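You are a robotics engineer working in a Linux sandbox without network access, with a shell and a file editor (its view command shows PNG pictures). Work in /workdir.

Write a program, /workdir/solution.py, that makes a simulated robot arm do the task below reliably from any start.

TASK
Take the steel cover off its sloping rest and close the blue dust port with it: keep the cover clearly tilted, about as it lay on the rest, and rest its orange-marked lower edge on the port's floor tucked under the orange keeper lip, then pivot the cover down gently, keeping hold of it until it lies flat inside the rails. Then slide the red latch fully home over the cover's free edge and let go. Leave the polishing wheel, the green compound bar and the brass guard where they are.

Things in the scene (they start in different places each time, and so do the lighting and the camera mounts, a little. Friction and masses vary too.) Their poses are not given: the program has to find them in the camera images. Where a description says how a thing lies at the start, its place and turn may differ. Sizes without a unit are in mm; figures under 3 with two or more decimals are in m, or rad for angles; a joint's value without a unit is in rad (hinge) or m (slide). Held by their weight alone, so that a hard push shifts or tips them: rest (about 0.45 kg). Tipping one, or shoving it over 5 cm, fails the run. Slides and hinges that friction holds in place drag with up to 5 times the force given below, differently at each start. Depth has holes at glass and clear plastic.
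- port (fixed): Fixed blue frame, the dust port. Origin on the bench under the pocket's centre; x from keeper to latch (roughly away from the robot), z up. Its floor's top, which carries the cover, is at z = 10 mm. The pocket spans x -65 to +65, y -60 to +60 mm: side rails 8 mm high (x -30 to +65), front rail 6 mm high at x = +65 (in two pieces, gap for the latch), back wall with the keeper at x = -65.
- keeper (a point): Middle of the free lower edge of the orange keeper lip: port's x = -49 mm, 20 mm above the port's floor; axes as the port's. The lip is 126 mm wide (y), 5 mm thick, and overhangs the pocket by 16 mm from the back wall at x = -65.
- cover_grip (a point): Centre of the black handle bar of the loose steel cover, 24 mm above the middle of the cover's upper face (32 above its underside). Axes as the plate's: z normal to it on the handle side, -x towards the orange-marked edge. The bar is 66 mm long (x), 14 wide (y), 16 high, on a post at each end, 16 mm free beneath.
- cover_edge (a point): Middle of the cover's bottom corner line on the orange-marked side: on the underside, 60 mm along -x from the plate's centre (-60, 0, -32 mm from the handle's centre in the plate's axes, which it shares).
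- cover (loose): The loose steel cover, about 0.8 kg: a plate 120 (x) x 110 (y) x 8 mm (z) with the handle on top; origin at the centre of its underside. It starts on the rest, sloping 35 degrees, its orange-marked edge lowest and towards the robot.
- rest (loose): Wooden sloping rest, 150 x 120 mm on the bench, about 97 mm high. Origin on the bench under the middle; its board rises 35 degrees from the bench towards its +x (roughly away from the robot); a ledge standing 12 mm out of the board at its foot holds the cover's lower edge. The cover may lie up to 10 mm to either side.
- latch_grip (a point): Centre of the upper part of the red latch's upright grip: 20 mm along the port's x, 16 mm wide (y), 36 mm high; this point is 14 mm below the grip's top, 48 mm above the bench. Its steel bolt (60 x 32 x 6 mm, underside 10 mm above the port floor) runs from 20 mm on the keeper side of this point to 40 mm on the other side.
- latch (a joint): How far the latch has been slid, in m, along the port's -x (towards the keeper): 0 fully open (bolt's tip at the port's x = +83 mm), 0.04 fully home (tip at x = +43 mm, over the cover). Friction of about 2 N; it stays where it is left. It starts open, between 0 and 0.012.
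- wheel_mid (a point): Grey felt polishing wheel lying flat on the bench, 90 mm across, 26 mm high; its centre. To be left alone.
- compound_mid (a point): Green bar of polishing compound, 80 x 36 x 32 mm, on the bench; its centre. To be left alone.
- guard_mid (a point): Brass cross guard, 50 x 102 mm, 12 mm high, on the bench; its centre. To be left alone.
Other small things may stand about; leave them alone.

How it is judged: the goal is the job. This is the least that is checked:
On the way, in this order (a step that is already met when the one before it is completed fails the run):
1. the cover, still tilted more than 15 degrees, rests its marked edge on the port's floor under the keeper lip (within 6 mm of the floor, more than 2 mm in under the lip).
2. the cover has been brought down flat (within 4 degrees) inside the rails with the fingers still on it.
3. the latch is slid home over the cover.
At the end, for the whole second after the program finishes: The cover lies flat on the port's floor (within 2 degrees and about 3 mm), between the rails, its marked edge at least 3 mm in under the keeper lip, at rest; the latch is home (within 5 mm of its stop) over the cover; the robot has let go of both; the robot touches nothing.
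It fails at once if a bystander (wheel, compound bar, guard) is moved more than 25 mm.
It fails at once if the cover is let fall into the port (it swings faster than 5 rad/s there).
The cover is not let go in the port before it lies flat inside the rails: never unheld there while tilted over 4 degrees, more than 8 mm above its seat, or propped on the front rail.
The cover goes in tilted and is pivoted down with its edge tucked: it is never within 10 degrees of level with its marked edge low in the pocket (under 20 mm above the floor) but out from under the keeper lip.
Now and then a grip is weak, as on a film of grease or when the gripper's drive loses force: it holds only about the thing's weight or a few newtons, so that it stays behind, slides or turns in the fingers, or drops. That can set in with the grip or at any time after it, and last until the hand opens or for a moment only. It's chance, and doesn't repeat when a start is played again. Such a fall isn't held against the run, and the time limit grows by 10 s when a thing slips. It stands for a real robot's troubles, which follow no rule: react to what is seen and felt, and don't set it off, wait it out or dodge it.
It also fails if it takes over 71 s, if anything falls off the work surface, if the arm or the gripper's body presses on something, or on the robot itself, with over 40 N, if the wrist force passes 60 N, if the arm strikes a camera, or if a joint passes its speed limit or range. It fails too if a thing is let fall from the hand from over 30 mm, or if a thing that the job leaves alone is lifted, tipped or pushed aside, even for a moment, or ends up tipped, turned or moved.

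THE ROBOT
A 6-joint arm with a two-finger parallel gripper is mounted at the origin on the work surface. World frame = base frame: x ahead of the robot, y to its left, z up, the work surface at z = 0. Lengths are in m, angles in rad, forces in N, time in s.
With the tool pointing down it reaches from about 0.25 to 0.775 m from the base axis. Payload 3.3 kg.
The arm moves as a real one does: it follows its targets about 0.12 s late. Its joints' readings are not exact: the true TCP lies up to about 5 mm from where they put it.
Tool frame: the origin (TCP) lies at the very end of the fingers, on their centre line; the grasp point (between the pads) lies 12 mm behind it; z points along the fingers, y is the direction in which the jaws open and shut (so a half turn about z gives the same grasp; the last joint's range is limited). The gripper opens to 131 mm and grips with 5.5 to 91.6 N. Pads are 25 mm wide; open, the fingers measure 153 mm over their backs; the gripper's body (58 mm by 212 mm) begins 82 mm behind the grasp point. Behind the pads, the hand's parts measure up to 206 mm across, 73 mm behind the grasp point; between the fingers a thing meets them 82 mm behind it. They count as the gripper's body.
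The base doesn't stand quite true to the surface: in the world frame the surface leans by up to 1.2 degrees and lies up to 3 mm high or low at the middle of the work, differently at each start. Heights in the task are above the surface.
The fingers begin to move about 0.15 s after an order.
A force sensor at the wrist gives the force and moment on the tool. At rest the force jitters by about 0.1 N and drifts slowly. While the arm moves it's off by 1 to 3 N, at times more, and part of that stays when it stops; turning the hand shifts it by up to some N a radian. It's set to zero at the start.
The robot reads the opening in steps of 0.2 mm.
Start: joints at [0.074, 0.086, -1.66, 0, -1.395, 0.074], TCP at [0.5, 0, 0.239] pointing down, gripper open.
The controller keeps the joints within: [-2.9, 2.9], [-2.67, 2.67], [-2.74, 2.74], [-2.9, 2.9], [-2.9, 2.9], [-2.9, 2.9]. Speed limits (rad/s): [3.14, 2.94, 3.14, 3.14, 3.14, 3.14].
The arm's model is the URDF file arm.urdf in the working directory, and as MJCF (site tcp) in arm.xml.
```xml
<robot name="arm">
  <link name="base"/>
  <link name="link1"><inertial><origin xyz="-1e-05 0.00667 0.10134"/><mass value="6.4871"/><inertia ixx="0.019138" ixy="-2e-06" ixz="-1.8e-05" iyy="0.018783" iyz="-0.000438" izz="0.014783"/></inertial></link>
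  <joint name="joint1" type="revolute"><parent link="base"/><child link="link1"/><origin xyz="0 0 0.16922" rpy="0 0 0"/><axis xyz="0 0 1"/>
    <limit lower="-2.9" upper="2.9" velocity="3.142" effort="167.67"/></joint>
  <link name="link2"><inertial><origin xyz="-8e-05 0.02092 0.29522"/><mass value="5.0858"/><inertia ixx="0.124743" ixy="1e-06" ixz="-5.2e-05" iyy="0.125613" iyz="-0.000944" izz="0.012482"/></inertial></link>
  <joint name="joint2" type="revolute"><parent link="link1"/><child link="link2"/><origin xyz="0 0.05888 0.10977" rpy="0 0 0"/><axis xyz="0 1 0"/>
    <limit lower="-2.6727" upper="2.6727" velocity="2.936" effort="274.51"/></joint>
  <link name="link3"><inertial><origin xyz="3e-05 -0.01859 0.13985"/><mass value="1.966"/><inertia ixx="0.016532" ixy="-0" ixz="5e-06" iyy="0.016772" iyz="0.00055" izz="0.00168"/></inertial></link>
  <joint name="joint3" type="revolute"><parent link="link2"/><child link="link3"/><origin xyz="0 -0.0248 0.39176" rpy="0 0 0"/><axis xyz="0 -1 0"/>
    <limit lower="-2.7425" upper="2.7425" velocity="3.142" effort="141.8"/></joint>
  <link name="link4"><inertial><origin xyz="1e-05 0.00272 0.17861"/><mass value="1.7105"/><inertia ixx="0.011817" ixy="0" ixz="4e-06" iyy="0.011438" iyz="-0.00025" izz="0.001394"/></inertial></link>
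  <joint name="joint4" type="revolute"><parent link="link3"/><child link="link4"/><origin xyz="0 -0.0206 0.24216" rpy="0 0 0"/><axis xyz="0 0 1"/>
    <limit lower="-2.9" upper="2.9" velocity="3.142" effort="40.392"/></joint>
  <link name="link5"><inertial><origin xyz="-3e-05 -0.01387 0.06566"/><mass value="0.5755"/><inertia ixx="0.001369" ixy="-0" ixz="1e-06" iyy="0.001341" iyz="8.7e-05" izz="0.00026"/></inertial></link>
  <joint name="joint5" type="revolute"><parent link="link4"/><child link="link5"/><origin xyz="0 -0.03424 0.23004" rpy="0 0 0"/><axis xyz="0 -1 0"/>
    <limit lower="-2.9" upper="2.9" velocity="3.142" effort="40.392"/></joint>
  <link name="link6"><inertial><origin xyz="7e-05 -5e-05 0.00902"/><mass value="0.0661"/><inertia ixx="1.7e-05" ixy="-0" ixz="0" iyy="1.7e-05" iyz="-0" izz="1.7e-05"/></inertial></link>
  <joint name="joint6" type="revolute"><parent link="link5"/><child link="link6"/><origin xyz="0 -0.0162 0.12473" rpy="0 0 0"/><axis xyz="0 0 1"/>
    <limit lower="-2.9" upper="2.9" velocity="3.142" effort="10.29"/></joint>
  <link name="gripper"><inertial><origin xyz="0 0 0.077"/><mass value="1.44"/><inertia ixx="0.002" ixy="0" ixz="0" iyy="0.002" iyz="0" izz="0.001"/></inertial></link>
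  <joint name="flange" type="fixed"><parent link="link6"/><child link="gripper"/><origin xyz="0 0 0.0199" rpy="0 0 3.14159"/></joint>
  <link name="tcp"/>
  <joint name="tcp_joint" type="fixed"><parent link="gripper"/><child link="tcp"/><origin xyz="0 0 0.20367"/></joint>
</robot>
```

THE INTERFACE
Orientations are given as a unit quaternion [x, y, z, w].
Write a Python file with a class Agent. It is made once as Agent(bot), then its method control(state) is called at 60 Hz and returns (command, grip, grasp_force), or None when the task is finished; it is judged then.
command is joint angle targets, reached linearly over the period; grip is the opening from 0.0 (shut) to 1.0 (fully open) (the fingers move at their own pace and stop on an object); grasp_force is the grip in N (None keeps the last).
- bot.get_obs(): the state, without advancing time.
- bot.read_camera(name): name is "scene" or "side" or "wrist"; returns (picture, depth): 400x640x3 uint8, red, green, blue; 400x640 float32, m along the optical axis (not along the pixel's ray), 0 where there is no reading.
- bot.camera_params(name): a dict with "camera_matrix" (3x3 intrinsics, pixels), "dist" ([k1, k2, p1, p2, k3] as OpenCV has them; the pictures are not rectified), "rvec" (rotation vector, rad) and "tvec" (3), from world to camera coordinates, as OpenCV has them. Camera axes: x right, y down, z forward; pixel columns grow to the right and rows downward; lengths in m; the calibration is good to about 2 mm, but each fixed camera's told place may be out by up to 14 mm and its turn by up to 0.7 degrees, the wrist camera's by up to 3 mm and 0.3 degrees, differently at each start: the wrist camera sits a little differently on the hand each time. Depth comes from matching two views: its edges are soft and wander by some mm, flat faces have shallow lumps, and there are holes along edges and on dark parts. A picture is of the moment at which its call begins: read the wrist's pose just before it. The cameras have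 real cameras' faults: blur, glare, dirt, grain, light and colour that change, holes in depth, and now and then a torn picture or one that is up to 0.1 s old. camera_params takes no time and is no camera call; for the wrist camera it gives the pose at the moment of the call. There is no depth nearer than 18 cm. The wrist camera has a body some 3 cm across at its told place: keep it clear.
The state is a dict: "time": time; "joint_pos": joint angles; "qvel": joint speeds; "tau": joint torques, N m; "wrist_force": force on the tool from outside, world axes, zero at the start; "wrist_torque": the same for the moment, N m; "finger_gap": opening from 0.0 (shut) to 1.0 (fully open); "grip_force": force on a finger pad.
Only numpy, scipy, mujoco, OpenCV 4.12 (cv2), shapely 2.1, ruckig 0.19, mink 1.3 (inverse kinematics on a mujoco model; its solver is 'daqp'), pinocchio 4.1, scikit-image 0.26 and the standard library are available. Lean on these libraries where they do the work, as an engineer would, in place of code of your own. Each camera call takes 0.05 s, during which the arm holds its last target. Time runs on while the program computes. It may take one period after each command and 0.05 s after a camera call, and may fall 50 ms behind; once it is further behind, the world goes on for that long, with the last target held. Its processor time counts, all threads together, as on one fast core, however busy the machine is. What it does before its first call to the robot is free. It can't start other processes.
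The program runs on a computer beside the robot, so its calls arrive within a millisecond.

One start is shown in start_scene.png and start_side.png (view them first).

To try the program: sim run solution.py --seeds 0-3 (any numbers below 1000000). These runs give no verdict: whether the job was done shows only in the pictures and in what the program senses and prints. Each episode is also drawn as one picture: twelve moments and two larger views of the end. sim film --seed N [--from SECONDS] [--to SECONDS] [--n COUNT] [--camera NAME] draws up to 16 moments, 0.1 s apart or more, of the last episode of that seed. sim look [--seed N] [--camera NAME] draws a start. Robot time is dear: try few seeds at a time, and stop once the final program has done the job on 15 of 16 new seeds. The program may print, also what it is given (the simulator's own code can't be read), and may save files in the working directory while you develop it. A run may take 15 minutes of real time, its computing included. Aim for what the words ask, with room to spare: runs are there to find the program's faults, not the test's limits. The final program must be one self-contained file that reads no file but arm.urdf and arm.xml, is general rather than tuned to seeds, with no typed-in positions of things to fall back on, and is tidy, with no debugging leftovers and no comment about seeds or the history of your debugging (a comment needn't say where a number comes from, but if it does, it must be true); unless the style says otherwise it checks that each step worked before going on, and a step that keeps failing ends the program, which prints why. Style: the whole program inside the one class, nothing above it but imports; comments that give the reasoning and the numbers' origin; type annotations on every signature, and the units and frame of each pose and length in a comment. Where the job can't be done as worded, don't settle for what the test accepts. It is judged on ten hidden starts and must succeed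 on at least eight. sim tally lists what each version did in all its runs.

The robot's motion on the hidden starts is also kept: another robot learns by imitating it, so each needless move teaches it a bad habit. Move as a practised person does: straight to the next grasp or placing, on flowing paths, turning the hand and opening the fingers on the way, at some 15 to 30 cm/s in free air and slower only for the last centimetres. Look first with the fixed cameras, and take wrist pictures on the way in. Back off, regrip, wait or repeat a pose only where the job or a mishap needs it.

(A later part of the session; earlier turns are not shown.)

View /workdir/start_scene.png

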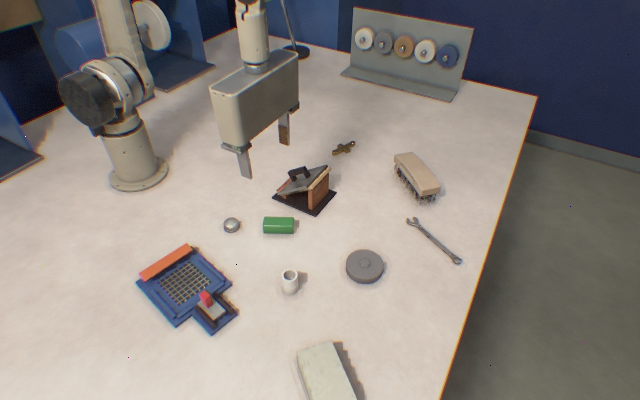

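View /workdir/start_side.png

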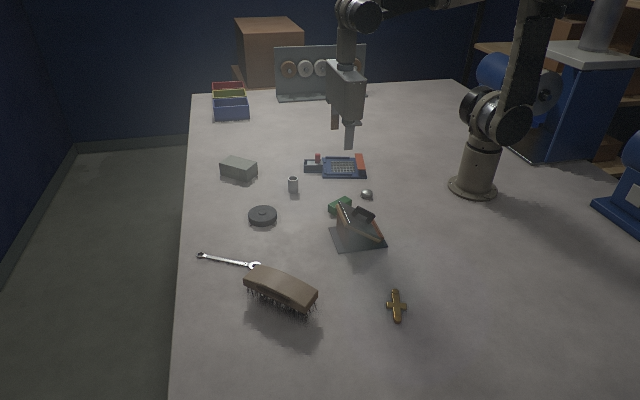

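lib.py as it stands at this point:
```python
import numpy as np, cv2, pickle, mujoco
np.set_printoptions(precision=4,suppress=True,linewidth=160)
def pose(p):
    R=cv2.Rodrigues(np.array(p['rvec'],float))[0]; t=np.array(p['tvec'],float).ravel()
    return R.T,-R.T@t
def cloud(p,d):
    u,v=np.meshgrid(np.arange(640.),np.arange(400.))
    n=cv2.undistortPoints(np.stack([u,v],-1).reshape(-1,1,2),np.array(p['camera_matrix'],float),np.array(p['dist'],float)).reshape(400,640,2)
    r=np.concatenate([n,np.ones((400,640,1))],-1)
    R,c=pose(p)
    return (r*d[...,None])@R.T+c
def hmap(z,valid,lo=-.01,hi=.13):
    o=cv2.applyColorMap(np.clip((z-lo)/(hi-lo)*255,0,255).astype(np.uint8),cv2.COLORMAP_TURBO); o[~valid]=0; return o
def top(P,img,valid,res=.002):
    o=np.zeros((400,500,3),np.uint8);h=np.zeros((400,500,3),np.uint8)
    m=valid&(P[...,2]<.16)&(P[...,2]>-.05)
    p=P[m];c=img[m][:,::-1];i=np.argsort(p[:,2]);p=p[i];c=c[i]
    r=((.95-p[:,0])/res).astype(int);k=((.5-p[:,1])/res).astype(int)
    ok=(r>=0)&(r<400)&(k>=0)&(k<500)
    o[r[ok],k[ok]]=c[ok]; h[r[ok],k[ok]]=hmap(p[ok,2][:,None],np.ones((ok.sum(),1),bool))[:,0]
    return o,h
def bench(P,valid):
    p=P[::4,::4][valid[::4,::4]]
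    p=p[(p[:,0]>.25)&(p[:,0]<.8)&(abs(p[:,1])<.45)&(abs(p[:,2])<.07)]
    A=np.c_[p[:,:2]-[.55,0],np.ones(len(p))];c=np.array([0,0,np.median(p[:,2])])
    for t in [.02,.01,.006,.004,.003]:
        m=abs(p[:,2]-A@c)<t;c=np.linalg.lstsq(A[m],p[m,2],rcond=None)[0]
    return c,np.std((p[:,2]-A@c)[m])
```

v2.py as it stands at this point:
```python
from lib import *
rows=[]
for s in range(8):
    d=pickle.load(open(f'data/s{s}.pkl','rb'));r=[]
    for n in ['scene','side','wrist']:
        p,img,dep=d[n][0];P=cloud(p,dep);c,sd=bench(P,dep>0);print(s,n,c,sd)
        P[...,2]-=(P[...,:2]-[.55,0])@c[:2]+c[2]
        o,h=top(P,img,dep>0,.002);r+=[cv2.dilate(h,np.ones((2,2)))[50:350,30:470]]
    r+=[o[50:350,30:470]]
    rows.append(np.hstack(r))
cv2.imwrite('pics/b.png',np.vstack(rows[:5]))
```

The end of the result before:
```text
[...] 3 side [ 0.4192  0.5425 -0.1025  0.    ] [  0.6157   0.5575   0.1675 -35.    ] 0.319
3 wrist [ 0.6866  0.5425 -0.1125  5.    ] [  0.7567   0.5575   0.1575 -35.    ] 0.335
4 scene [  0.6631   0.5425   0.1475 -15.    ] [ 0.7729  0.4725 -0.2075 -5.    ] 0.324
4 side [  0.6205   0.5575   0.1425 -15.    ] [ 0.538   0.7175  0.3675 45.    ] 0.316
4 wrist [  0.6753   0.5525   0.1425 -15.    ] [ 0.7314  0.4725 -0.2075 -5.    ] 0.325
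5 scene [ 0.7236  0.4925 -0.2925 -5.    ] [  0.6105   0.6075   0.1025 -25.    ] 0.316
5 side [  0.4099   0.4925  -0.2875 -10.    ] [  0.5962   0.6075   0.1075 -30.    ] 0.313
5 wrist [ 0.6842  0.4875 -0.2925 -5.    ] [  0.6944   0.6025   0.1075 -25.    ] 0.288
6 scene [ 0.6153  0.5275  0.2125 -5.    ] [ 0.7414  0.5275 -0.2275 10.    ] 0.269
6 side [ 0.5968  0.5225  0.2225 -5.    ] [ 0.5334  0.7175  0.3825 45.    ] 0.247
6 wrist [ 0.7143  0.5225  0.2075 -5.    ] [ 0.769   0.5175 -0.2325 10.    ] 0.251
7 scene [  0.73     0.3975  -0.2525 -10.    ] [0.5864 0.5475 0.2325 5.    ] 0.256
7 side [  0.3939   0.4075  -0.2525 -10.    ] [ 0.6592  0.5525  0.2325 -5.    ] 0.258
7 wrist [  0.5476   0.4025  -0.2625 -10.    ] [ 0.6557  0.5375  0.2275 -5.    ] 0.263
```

```bash
cd /workdir; cat > probe2.py <<'E'
import numpy as np, pickle, os, time, mujoco, mink
from scipy.spatial.transform import Rotation as Ro, Slerp
POSES={0.9426:(0,(.5425,.1475,-15),(.5175,-.2725,7)),0.9608:(1,(.5475,-.1475,15),(.64,.245,-25))}
POSES.update(EXTRA)
def T(p=(0,0,0),yaw=0,pitch=0):
    M=np.eye(4);M[:3,:3]=Ro.from_euler('ZY',[yaw,-pitch],degrees=True).as_matrix();M[:3,3]=p;return M
FL=np.diag([1.,-1,-1,1])
class Agent:
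    def __init__(s, bot):
        s.bot=bot;s.m=mujoco.MjModel.from_xml_path('arm.xml');s.c=mink.Configuration(s.m);s.f=mink.Configuration(s.m)
        s.task=mink.FrameTask('tcp','site',1.,1.);s.g=s.run();s.grip=1.;s.log=[];s.pics=[]
    def fk(s,q): s.f.update(np.array(q));return s.f.get_transform_frame_to_world('tcp','site').as_matrix()
    def ik(s,M):
        s.task.set_target(mink.SE3.from_matrix(M))
        for _ in range(2): s.c.integrate_inplace(mink.solve_ik(s.c,[s.task],1.,'daqp',1e-6,limits=[]),1.)
        s.cmd=M
    def go(s,M,t):
        A=s.cmd;sl=Slerp([0,1],Ro.from_matrix([A[:3,:3],M[:3,:3]]));n=int(t*60)
        for i in range(1,n+1):
            u=i/n;u=u**3*(10-15*u+6*u*u);B=np.eye(4);B[:3,:3]=sl(min(u,1)).as_matrix();B[:3,3]=A[:3,3]*(1-u)+M[:3,3]*u;s.ik(B);yield
    def pic(s,name):
        for _ in range(15): yield
        q=s.bot.get_obs();s.pics.append((name,s.fk(q['joint_pos']),s.bot.camera_params('wrist'))+tuple(s.bot.read_camera('wrist')))
    def run(s):
        s.c.update(np.array(s.st['joint_pos']));s.cmd=s.fk(s.st['joint_pos'])
        import cv2
        p=s.bot.camera_params('scene');x=(-cv2.Rodrigues(p['rvec'])[0].T@p['tvec'])[0]
        k,po,re=POSES[min(POSES,key=lambda v:abs(v-x))]
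        P=T((po[0],po[1],0),po[2]);G=T((re[0],re[1],0),re[2])@T((-.003,0,.068),0,35)@T((0,0,.024))
        yield from s.go(P@T((.02,0,.09))@FL,1.3);yield from s.pic('port')
        yield from s.go(P@T((0,0,.22))@FL,.7);yield from s.pic('porthi')
        s.grip=.4
        yield from s.go(G@T((0,0,.14))@FL,2);yield from s.pic('c140')
        yield from s.go(G@T((0,0,.06))@FL,.6);yield from s.pic('c60')
        yield from s.go(G@T((0,0,-.010))@FL,1);yield from s.pic('c0')
        s.grip=0
        for _ in range(40): yield
        yield from s.pic('grip')
        yield from s.go(T((-.02,0,.09))@s.cmd,1);yield from s.pic('lift')
        E=lambda x,y,z:P@T((x,y,z),0,35)@T((.06,0,.022))@FL
        sg=np.sign(re[1]-po[1])
        yield from s.go(E(-.02,sg*.16,.11),1.3);yield from s.pic('p160')
        yield from s.go(E(-.02,sg*.08,.09),.7);yield from s.pic('p80')
        yield from s.go(E(-.015,0,.045),.8);yield from s.pic('p0')
        pickle.dump((s.pics,s.log,P,G),open(f'data/close{k}.pkl','wb'))
    def control(s, st):
        s.st=st
        try: next(s.g)
        except StopIteration: return None
        s.log.append((st,s.c.q.copy()))
        return s.c.q.copy(),s.grip,60.
E
python - <<'E'
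from lib import *
ex={}
for s,po,re in [(5,(.4875,-.2925,-5),(.6025,.1075,-25)),(4,(.55,.1425,-15),(.4725,-.2075,-5))]:
    ex[round(float(pose(pickle.load(open(f'data/s{s}.pkl','rb'))['scene'][0][0])[1][0]),4)]=(s,po,re)
print(ex);t=open('probe2.py').read().replace('EXTRA',repr(ex));open('probe2.py','w').write(t)
E
sim run probe2.py --seeds 4-5
cat > v3.py <<'E'
from lib import *
import sys
for k in [4,5]:
    pics,log,P,G=pickle.load(open(f'data/close{k}.pkl','rb'))
    t=[p[3][...,::-1] for p in pics]
    cv2.imwrite(f'pics/c{k}.png',np.vstack([np.hstack([t[i] for i in r]) for r in [(0,1,2),(3,4,6),(7,8,9)]]))
    t=[hmap(cloud(p[2],p[4])[...,2],p[4]>0,-.01,.06 if i<2 else .2) for i,p in enumerate(pics)]
    cv2.imwrite(f'pics/d{k}.png',np.vstack([np.hstack([t[i] for i in r]) for r in [(0,1,2),(3,4,6),(7,8,9)]]))
E
python v3.py
```

View /workdir/pics/c4.png

View /workdir/pics/c5.png

View /workdir/pics/d5.png

```text
{0.9528: (5, (0.4875, -0.2925, -5), (0.6025, 0.1075, -25)), 0.9667: (4, (0.55, 0.1425, -15), (0.4725, -0.2075, -5))}
seed 4: ran (14.37 s)
  peaks (forces smoothed over 0.04 s; joint_speed as a share of its limit): {'wrist_N': 9.17, 'joint_speed': 0.78}
seed 5: ran (14.37 s)
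  peaks (forces smoothed over 0.04 s; joint_speed as a share of its limit): {'wrist_N': 10.7, 'joint_speed': 0.9}
seed 4 drawn, picture: /workdir/pics/film_10_4.png
seed 5 drawn, picture: /workdir/pics/film_10_5.png
2 run
```

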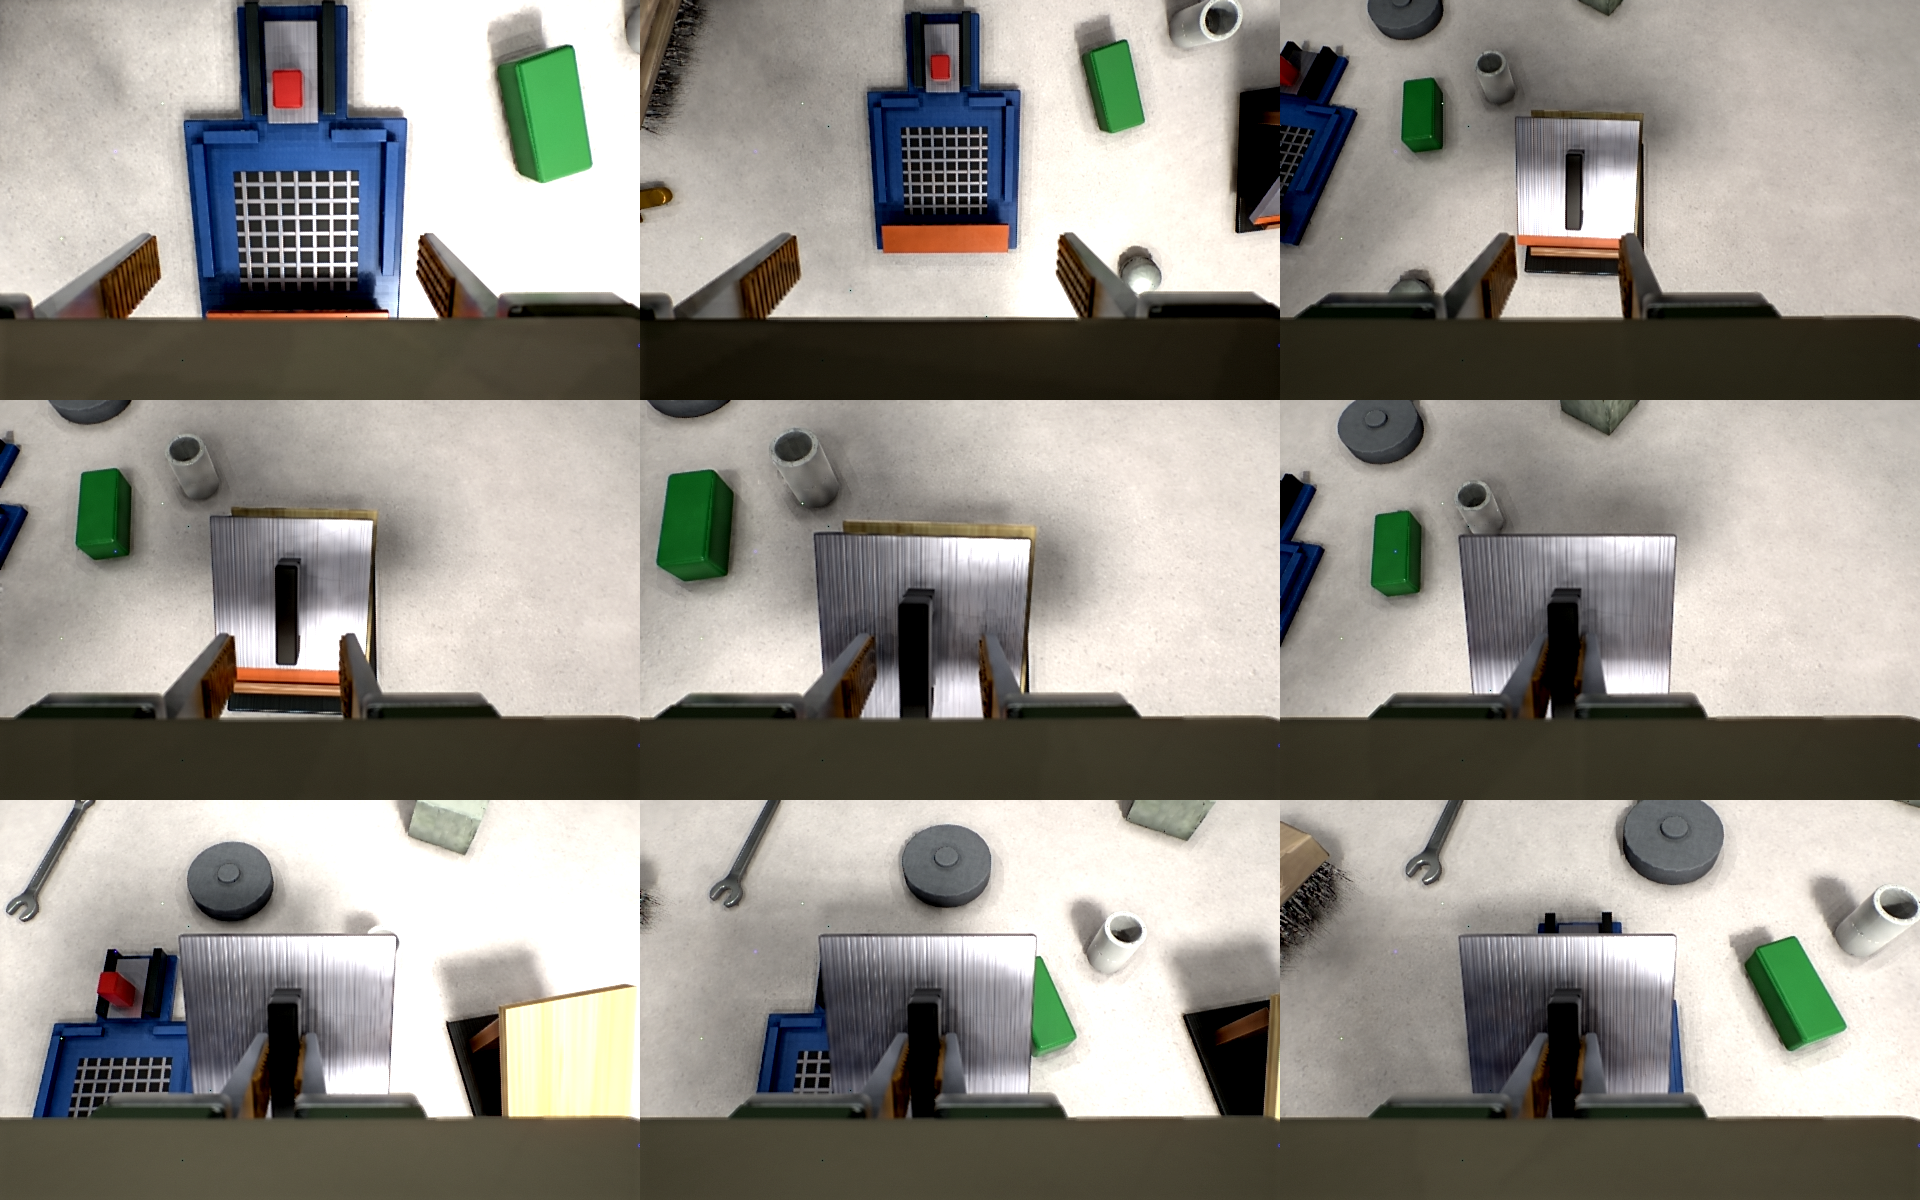

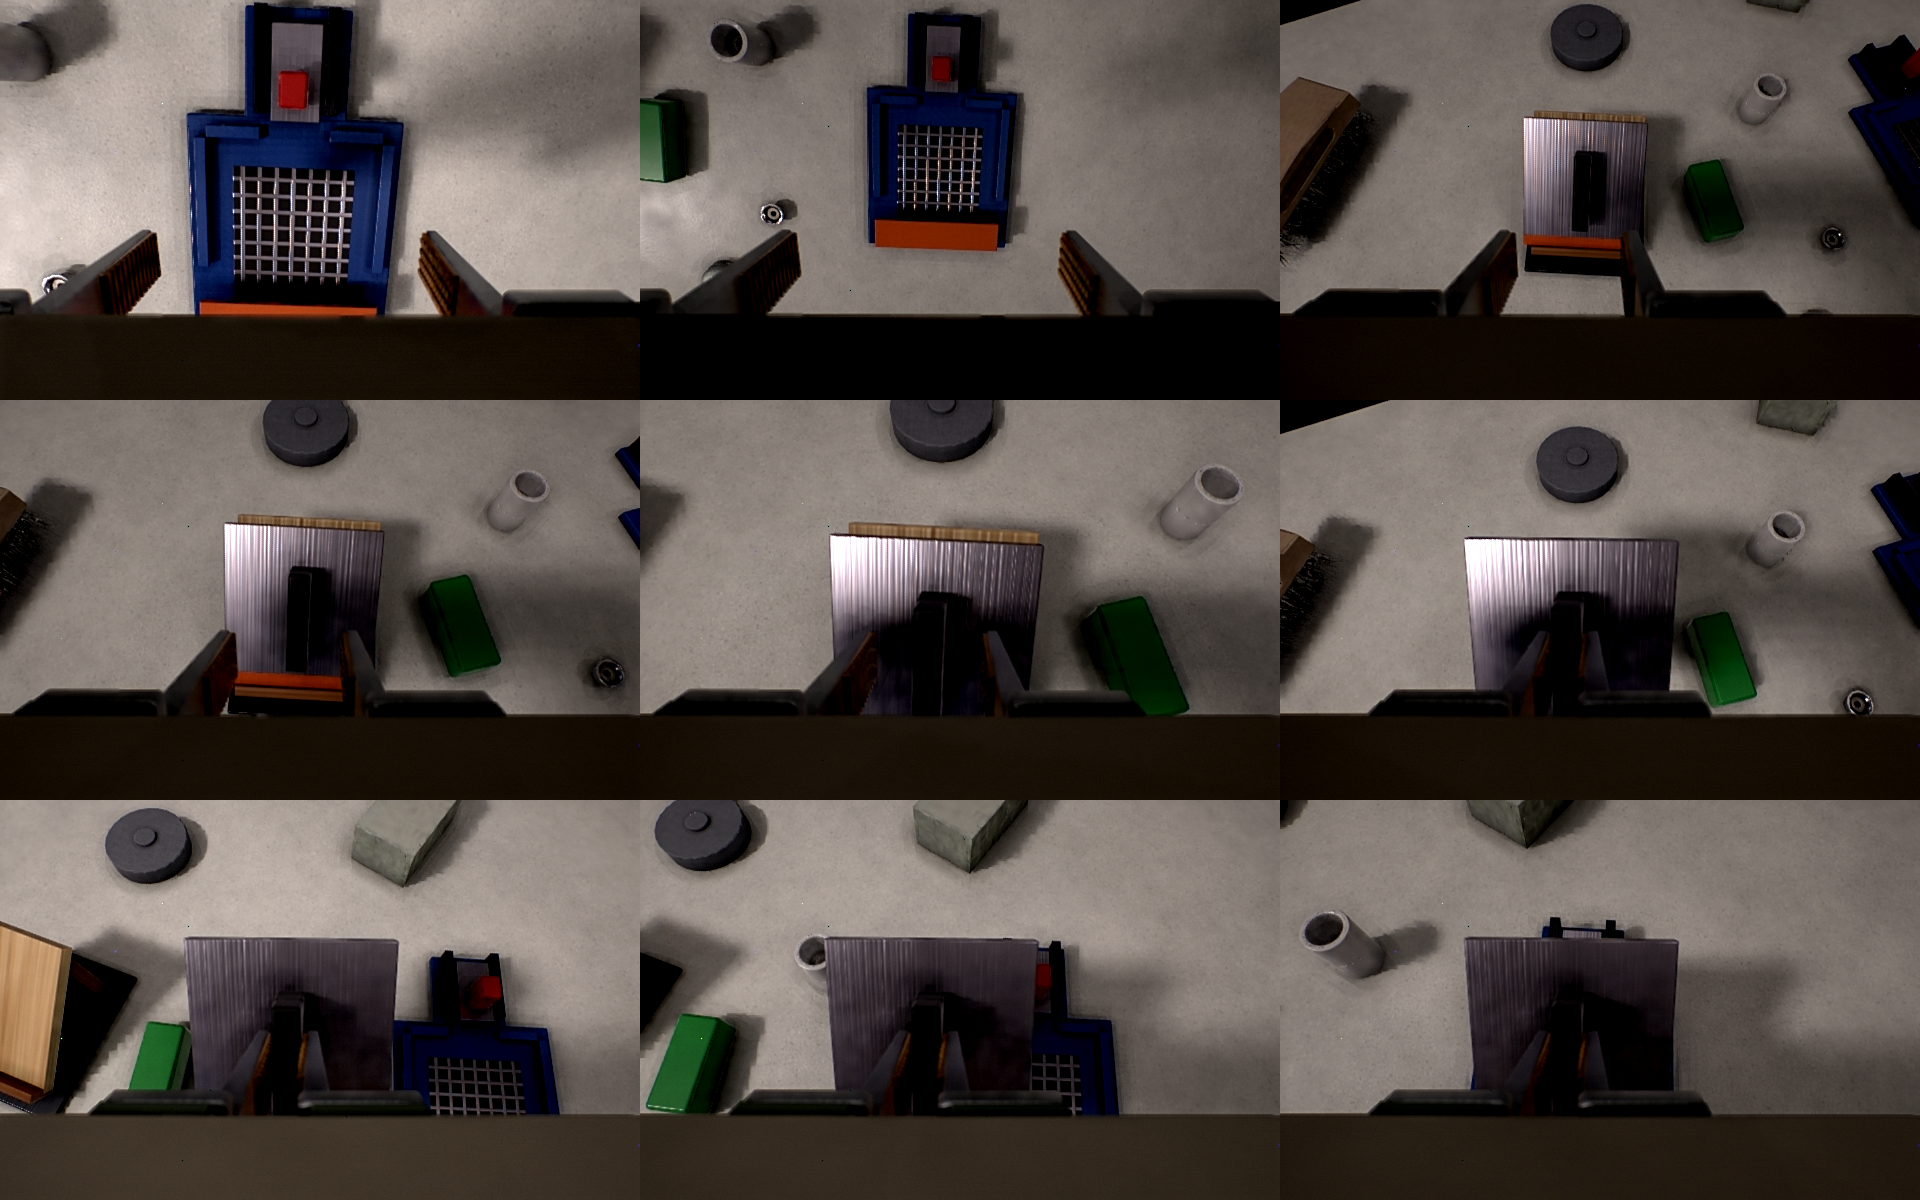

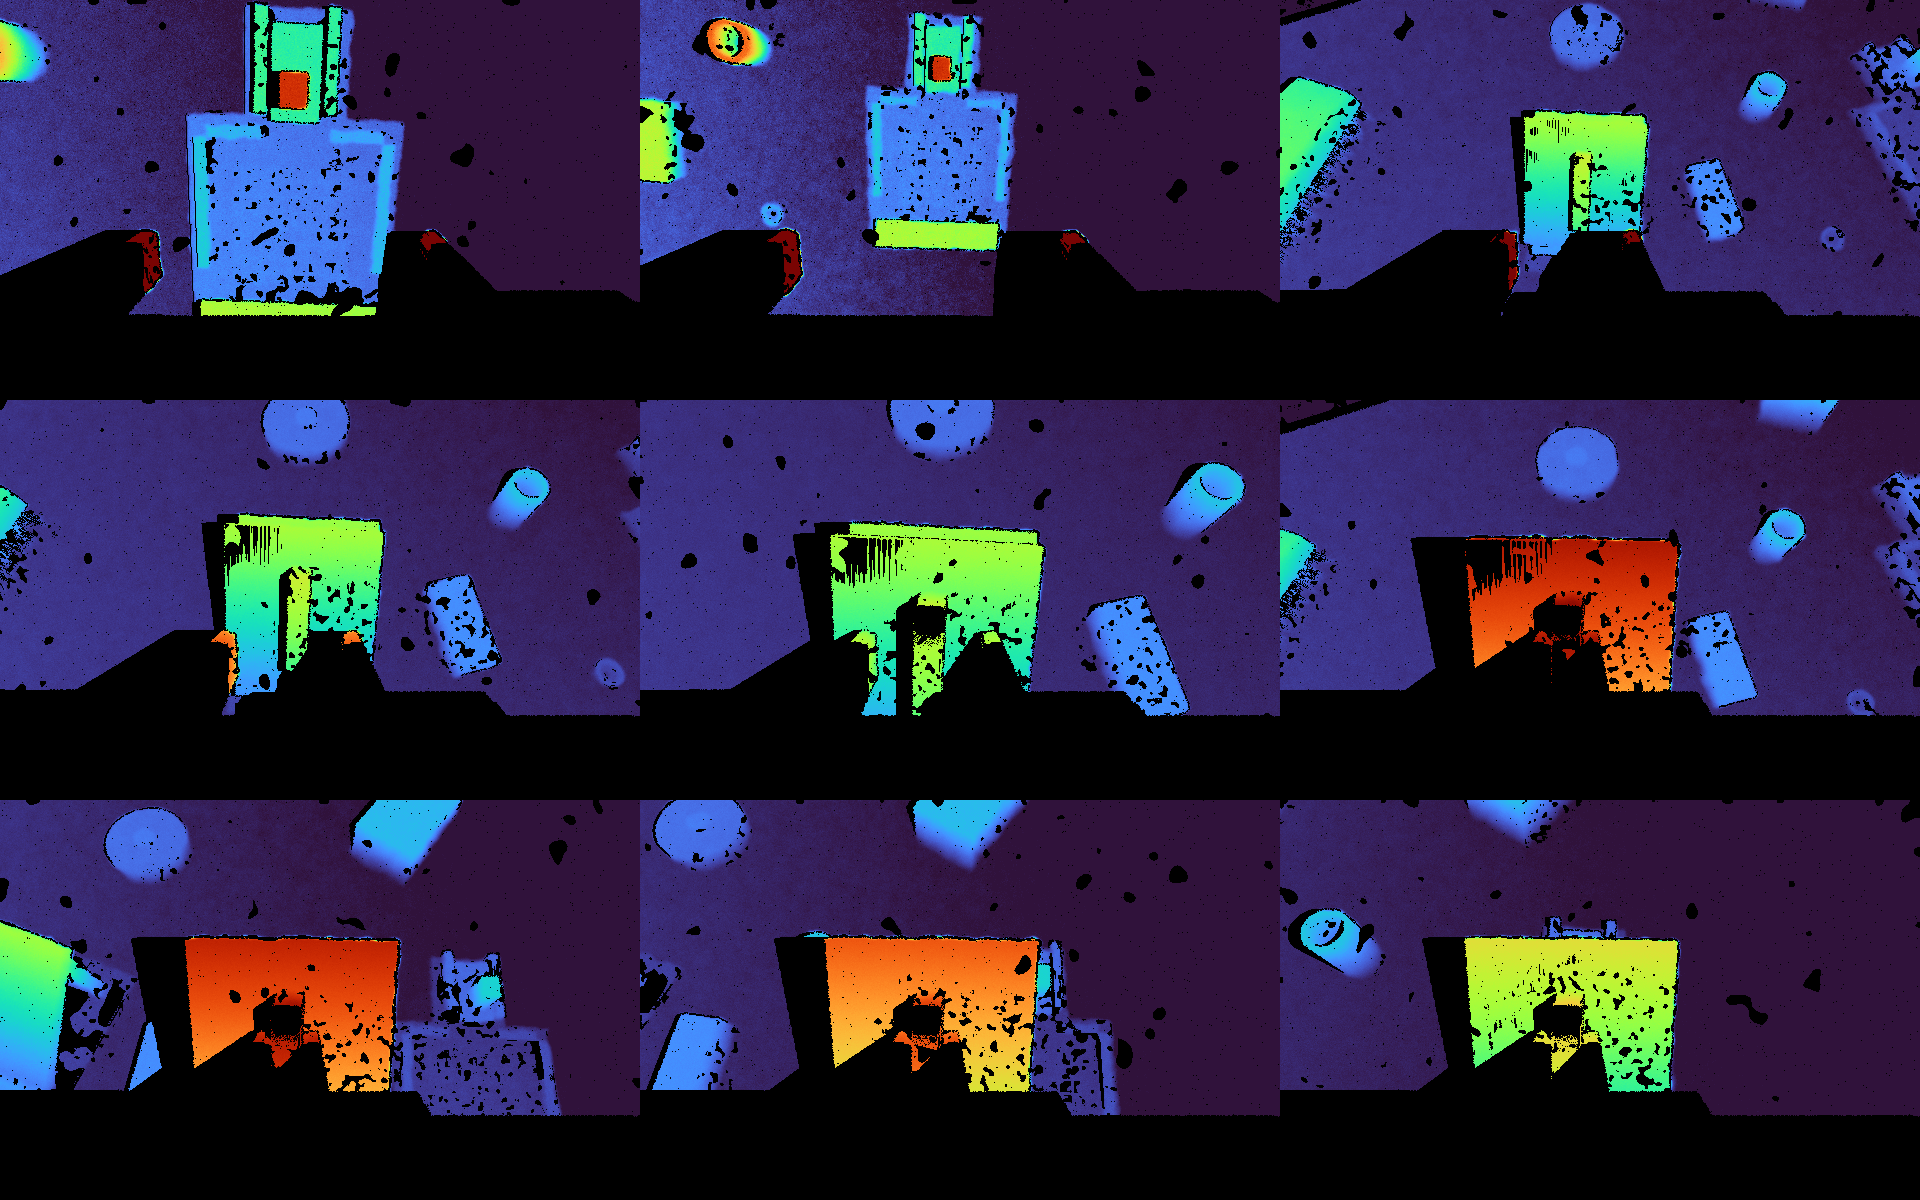

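```bash
cd /workdir; cat >> lib.py <<'E'
def plot(series,fn,w=1500,h=220):
    out=[]
    for name,t,Y in series:
        Y=np.array(Y,float).reshape(len(t),-1);im=np.full((h,w,3),255,np.uint8);lo,hi=Y.min(),Y.max()+1e-9;t=np.array(t)
        X=60+(t-t[0])/(t[-1]-t[0])*(w-70)
        for s in np.arange(np.ceil(t[0]),t[-1]):
            x=int(60+(s-t[0])/(t[-1]-t[0])*(w-70));cv2.line(im,(x,0),(x,h),(225,)*3);cv2.putText(im,str(int(s)),(x,h-2),0,.35,(0,0,0))
        for v in np.linspace(lo,hi,5):
            y=int(h-14-(v-lo)/(hi-lo)*(h-28));cv2.line(im,(60,y),(w,y),(225,)*3);cv2.putText(im,'%.3g'%v,(0,y+4),0,.4,(0,0,0))
        for k in range(Y.shape[1]):
            cv2.polylines(im,[np.c_[X,h-14-(Y[:,k]-lo)/(hi-lo)*(h-28)].astype(np.int32)],False,[(0,0,255),(0,160,0),(255,0,0),(0,170,220),(200,0,200),(0,0,0)][k%6],1,cv2.LINE_AA)
        cv2.putText(im,name,(70,12),0,.5,(0,0,0));out.append(im)
    cv2.imwrite(fn,np.vstack(out))
_m=mujoco.MjModel.from_xml_path('/workdir/arm.xml');_d=mujoco.MjData(_m)
def fk(q):
    _d.qpos[:]=q;mujoco.mj_kinematics(_m,_d);M=np.eye(4);M[:3,:3]=_d.site_xmat[0].reshape(3,3);M[:3,3]=_d.site_xpos[0];return M
E
cat > v4.py <<'E'
from lib import *
S=[]
for k in [4,5]:
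    pics,log,P,G=pickle.load(open(f'data/close{k}.pkl','rb'))
    t=[l[0]['time'] for l in log];g=lambda n:[l[0][n] for l in log]
    S+=[('q',t,g('joint_pos')),('F',t,g('wrist_force')),('M',t,g('wrist_torque')),('err mm',t,[1000*(fk(l[0]['joint_pos'])-fk(l[1]))[:3,3] for l in log]) if k==4 else ('grip',t,np.c_[g('grip_force'),np.array(g('finger_gap'))*131])]
    for p in pics:
        i=0
    print(np.array(g('joint_pos'))[::40])
    print([(fk(l[0]['joint_pos'])-fk(l[1]))[:3,3]*1000 for l in log[-2:]], log[-1][0])
plot(S,'pics/p.png',h=190)
E
python v4.py
```

View /workdir/pics/p.png

```text
[[ 0.074   0.0865 -1.6608  0.0001 -1.3952  0.074 ]
 [ 0.1642  0.1846 -1.6656  0.0001 -1.2891  0.2635]
 [ 0.2988  0.4099 -1.5994  0.0001 -1.1355  0.5589]
 [ 0.3084  0.3398 -1.5599  0.0001 -1.2463  0.5706]
 [ 0.3187  0.2672 -1.4924  0.0001 -1.3812  0.5804]
 [ 0.2249 -0.0065 -1.8221 -0.0599 -1.1854  0.4573]
 [-0.3381 -0.5222 -2.3076  0.1495 -0.8703 -0.2964]
 [-0.6683 -0.5531 -2.3444  0.4261 -0.8628 -0.783 ]
 [-0.5985 -0.3447 -2.3547  0.4818 -0.6504 -0.822 ]
 [-0.579  -0.3003 -2.3478  0.5044 -0.5945 -0.8426]
 [-0.5388 -0.103  -2.3098  0.6164 -0.448  -0.9464]
 [-0.5385 -0.1029 -2.3096  0.6179 -0.4464 -0.9476]
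 [-0.5385 -0.104  -2.3096  0.6151 -0.4472 -0.941 ]
 [-0.5508 -0.3113 -2.2832  0.437  -0.6567 -0.7466]
 [-0.534  -0.3281 -2.2788  0.4033 -0.6677 -0.6848]
 [ 0.0698 -0.3042 -2.3516 -0.3424 -0.5272  0.5462]
 [ 0.1968 -0.234  -2.3218 -0.5076 -0.5507  0.8289]
 [ 0.3777 -0.0969 -2.2713 -0.6889 -0.5657  1.1517]
 [ 0.4372 -0.0127 -2.2416 -0.778  -0.5621  1.3029]]
[array([-0.2378, -1.0057,  0.1484]), array([-0.2138, -0.9548,  0.1579])] {'time': 13.0, 'joint_pos': array([ 0.5076,  0.1114, -2.1873, -0.8692, -0.5518,  1.4613]), 'qvel': array([-0.0009,  0.0022, -0.0013, -0.0036,  0.0095,  0.0065]), 'tau': array([  5.9641, -22.4016,  26.4531,  -3.9848,   2.3893,   0.3534]), 'wrist_force': array([-0.9513,  1.0295, -9.5755]), 'wrist_torque': array([ 0.5046,  1.7846, -0.005 ]), 'grip_force': 59.995123744010925, 'finger_gap': 0.10428418966305841}
[[ 0.074   0.0865 -1.6608  0.0001 -1.3952  0.074 ]
 [-0.1378  0.1508 -1.703   0.0001 -1.2845 -0.109 ]
 [-0.4613  0.4119 -1.5977  0.0001 -1.1362 -0.3729]
 [-0.4673  0.3406 -1.5578  0.0001 -1.2469 -0.3813]
 [-0.4752  0.2675 -1.4914  0.0001 -1.3815 -0.3881]
 [-0.28    0.0321 -1.7771 -0.0028 -1.1796 -0.0973]
 [ 0.4539 -0.1804 -2.1274 -0.486  -0.9052  1.0806]
 [ 0.6705 -0.0825 -2.1149 -0.6909 -0.9328  1.4818]
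 [ 0.5811  0.0597 -2.1218 -0.7764 -0.7731  1.5349]
 [ 0.5558  0.0864 -2.1261 -0.803  -0.7306  1.5541]
 [ 0.484   0.2214 -2.1101 -0.9098 -0.6168  1.6318]
 [ 0.4839  0.2214 -2.1093 -0.9106 -0.6153  1.6337]
 [ 0.4839  0.2205 -2.1094 -0.9092 -0.6152  1.6262]
 [ 0.5167  0.0509 -2.0786 -0.7345 -0.7722  1.4323]
 [ 0.508   0.0258 -2.0859 -0.7207 -0.7718  1.3896]
 [-0.0435 -0.2296 -2.2785 -0.1367 -0.4987  0.2104]
 [-0.2436 -0.2152 -2.2366  0.1817 -0.522  -0.289 ]
 [-0.4742 -0.0992 -2.1619  0.4267 -0.5451 -0.6903]
 [-0.5604 -0.0216 -2.1221  0.5339 -0.5465 -0.8699]]
[array([0.1801, 0.3221, 0.2568]), array([0.1841, 0.3249, 0.2579])] {'time': 13.0, 'joint_pos': array([-0.6638,  0.0964, -2.0595,  0.6434, -0.5486, -1.0596]), 'qvel': array([-0.0013, -0.0014, -0.0022,  0.0016, -0.0013, -0.003 ]), 'tau': array([ -5.5561, -23.3237,  28.134 ,   2.0903,  -0.0005,  -0.3558]), 'wrist_force': array([ -2.811 ,   0.4307, -10.2282]), 'wrist_torque': array([0.1574, 2.1116, 0.1243]), 'grip_force': 59.62547779083252, 'finger_gap': 0.10428418966305841}
```

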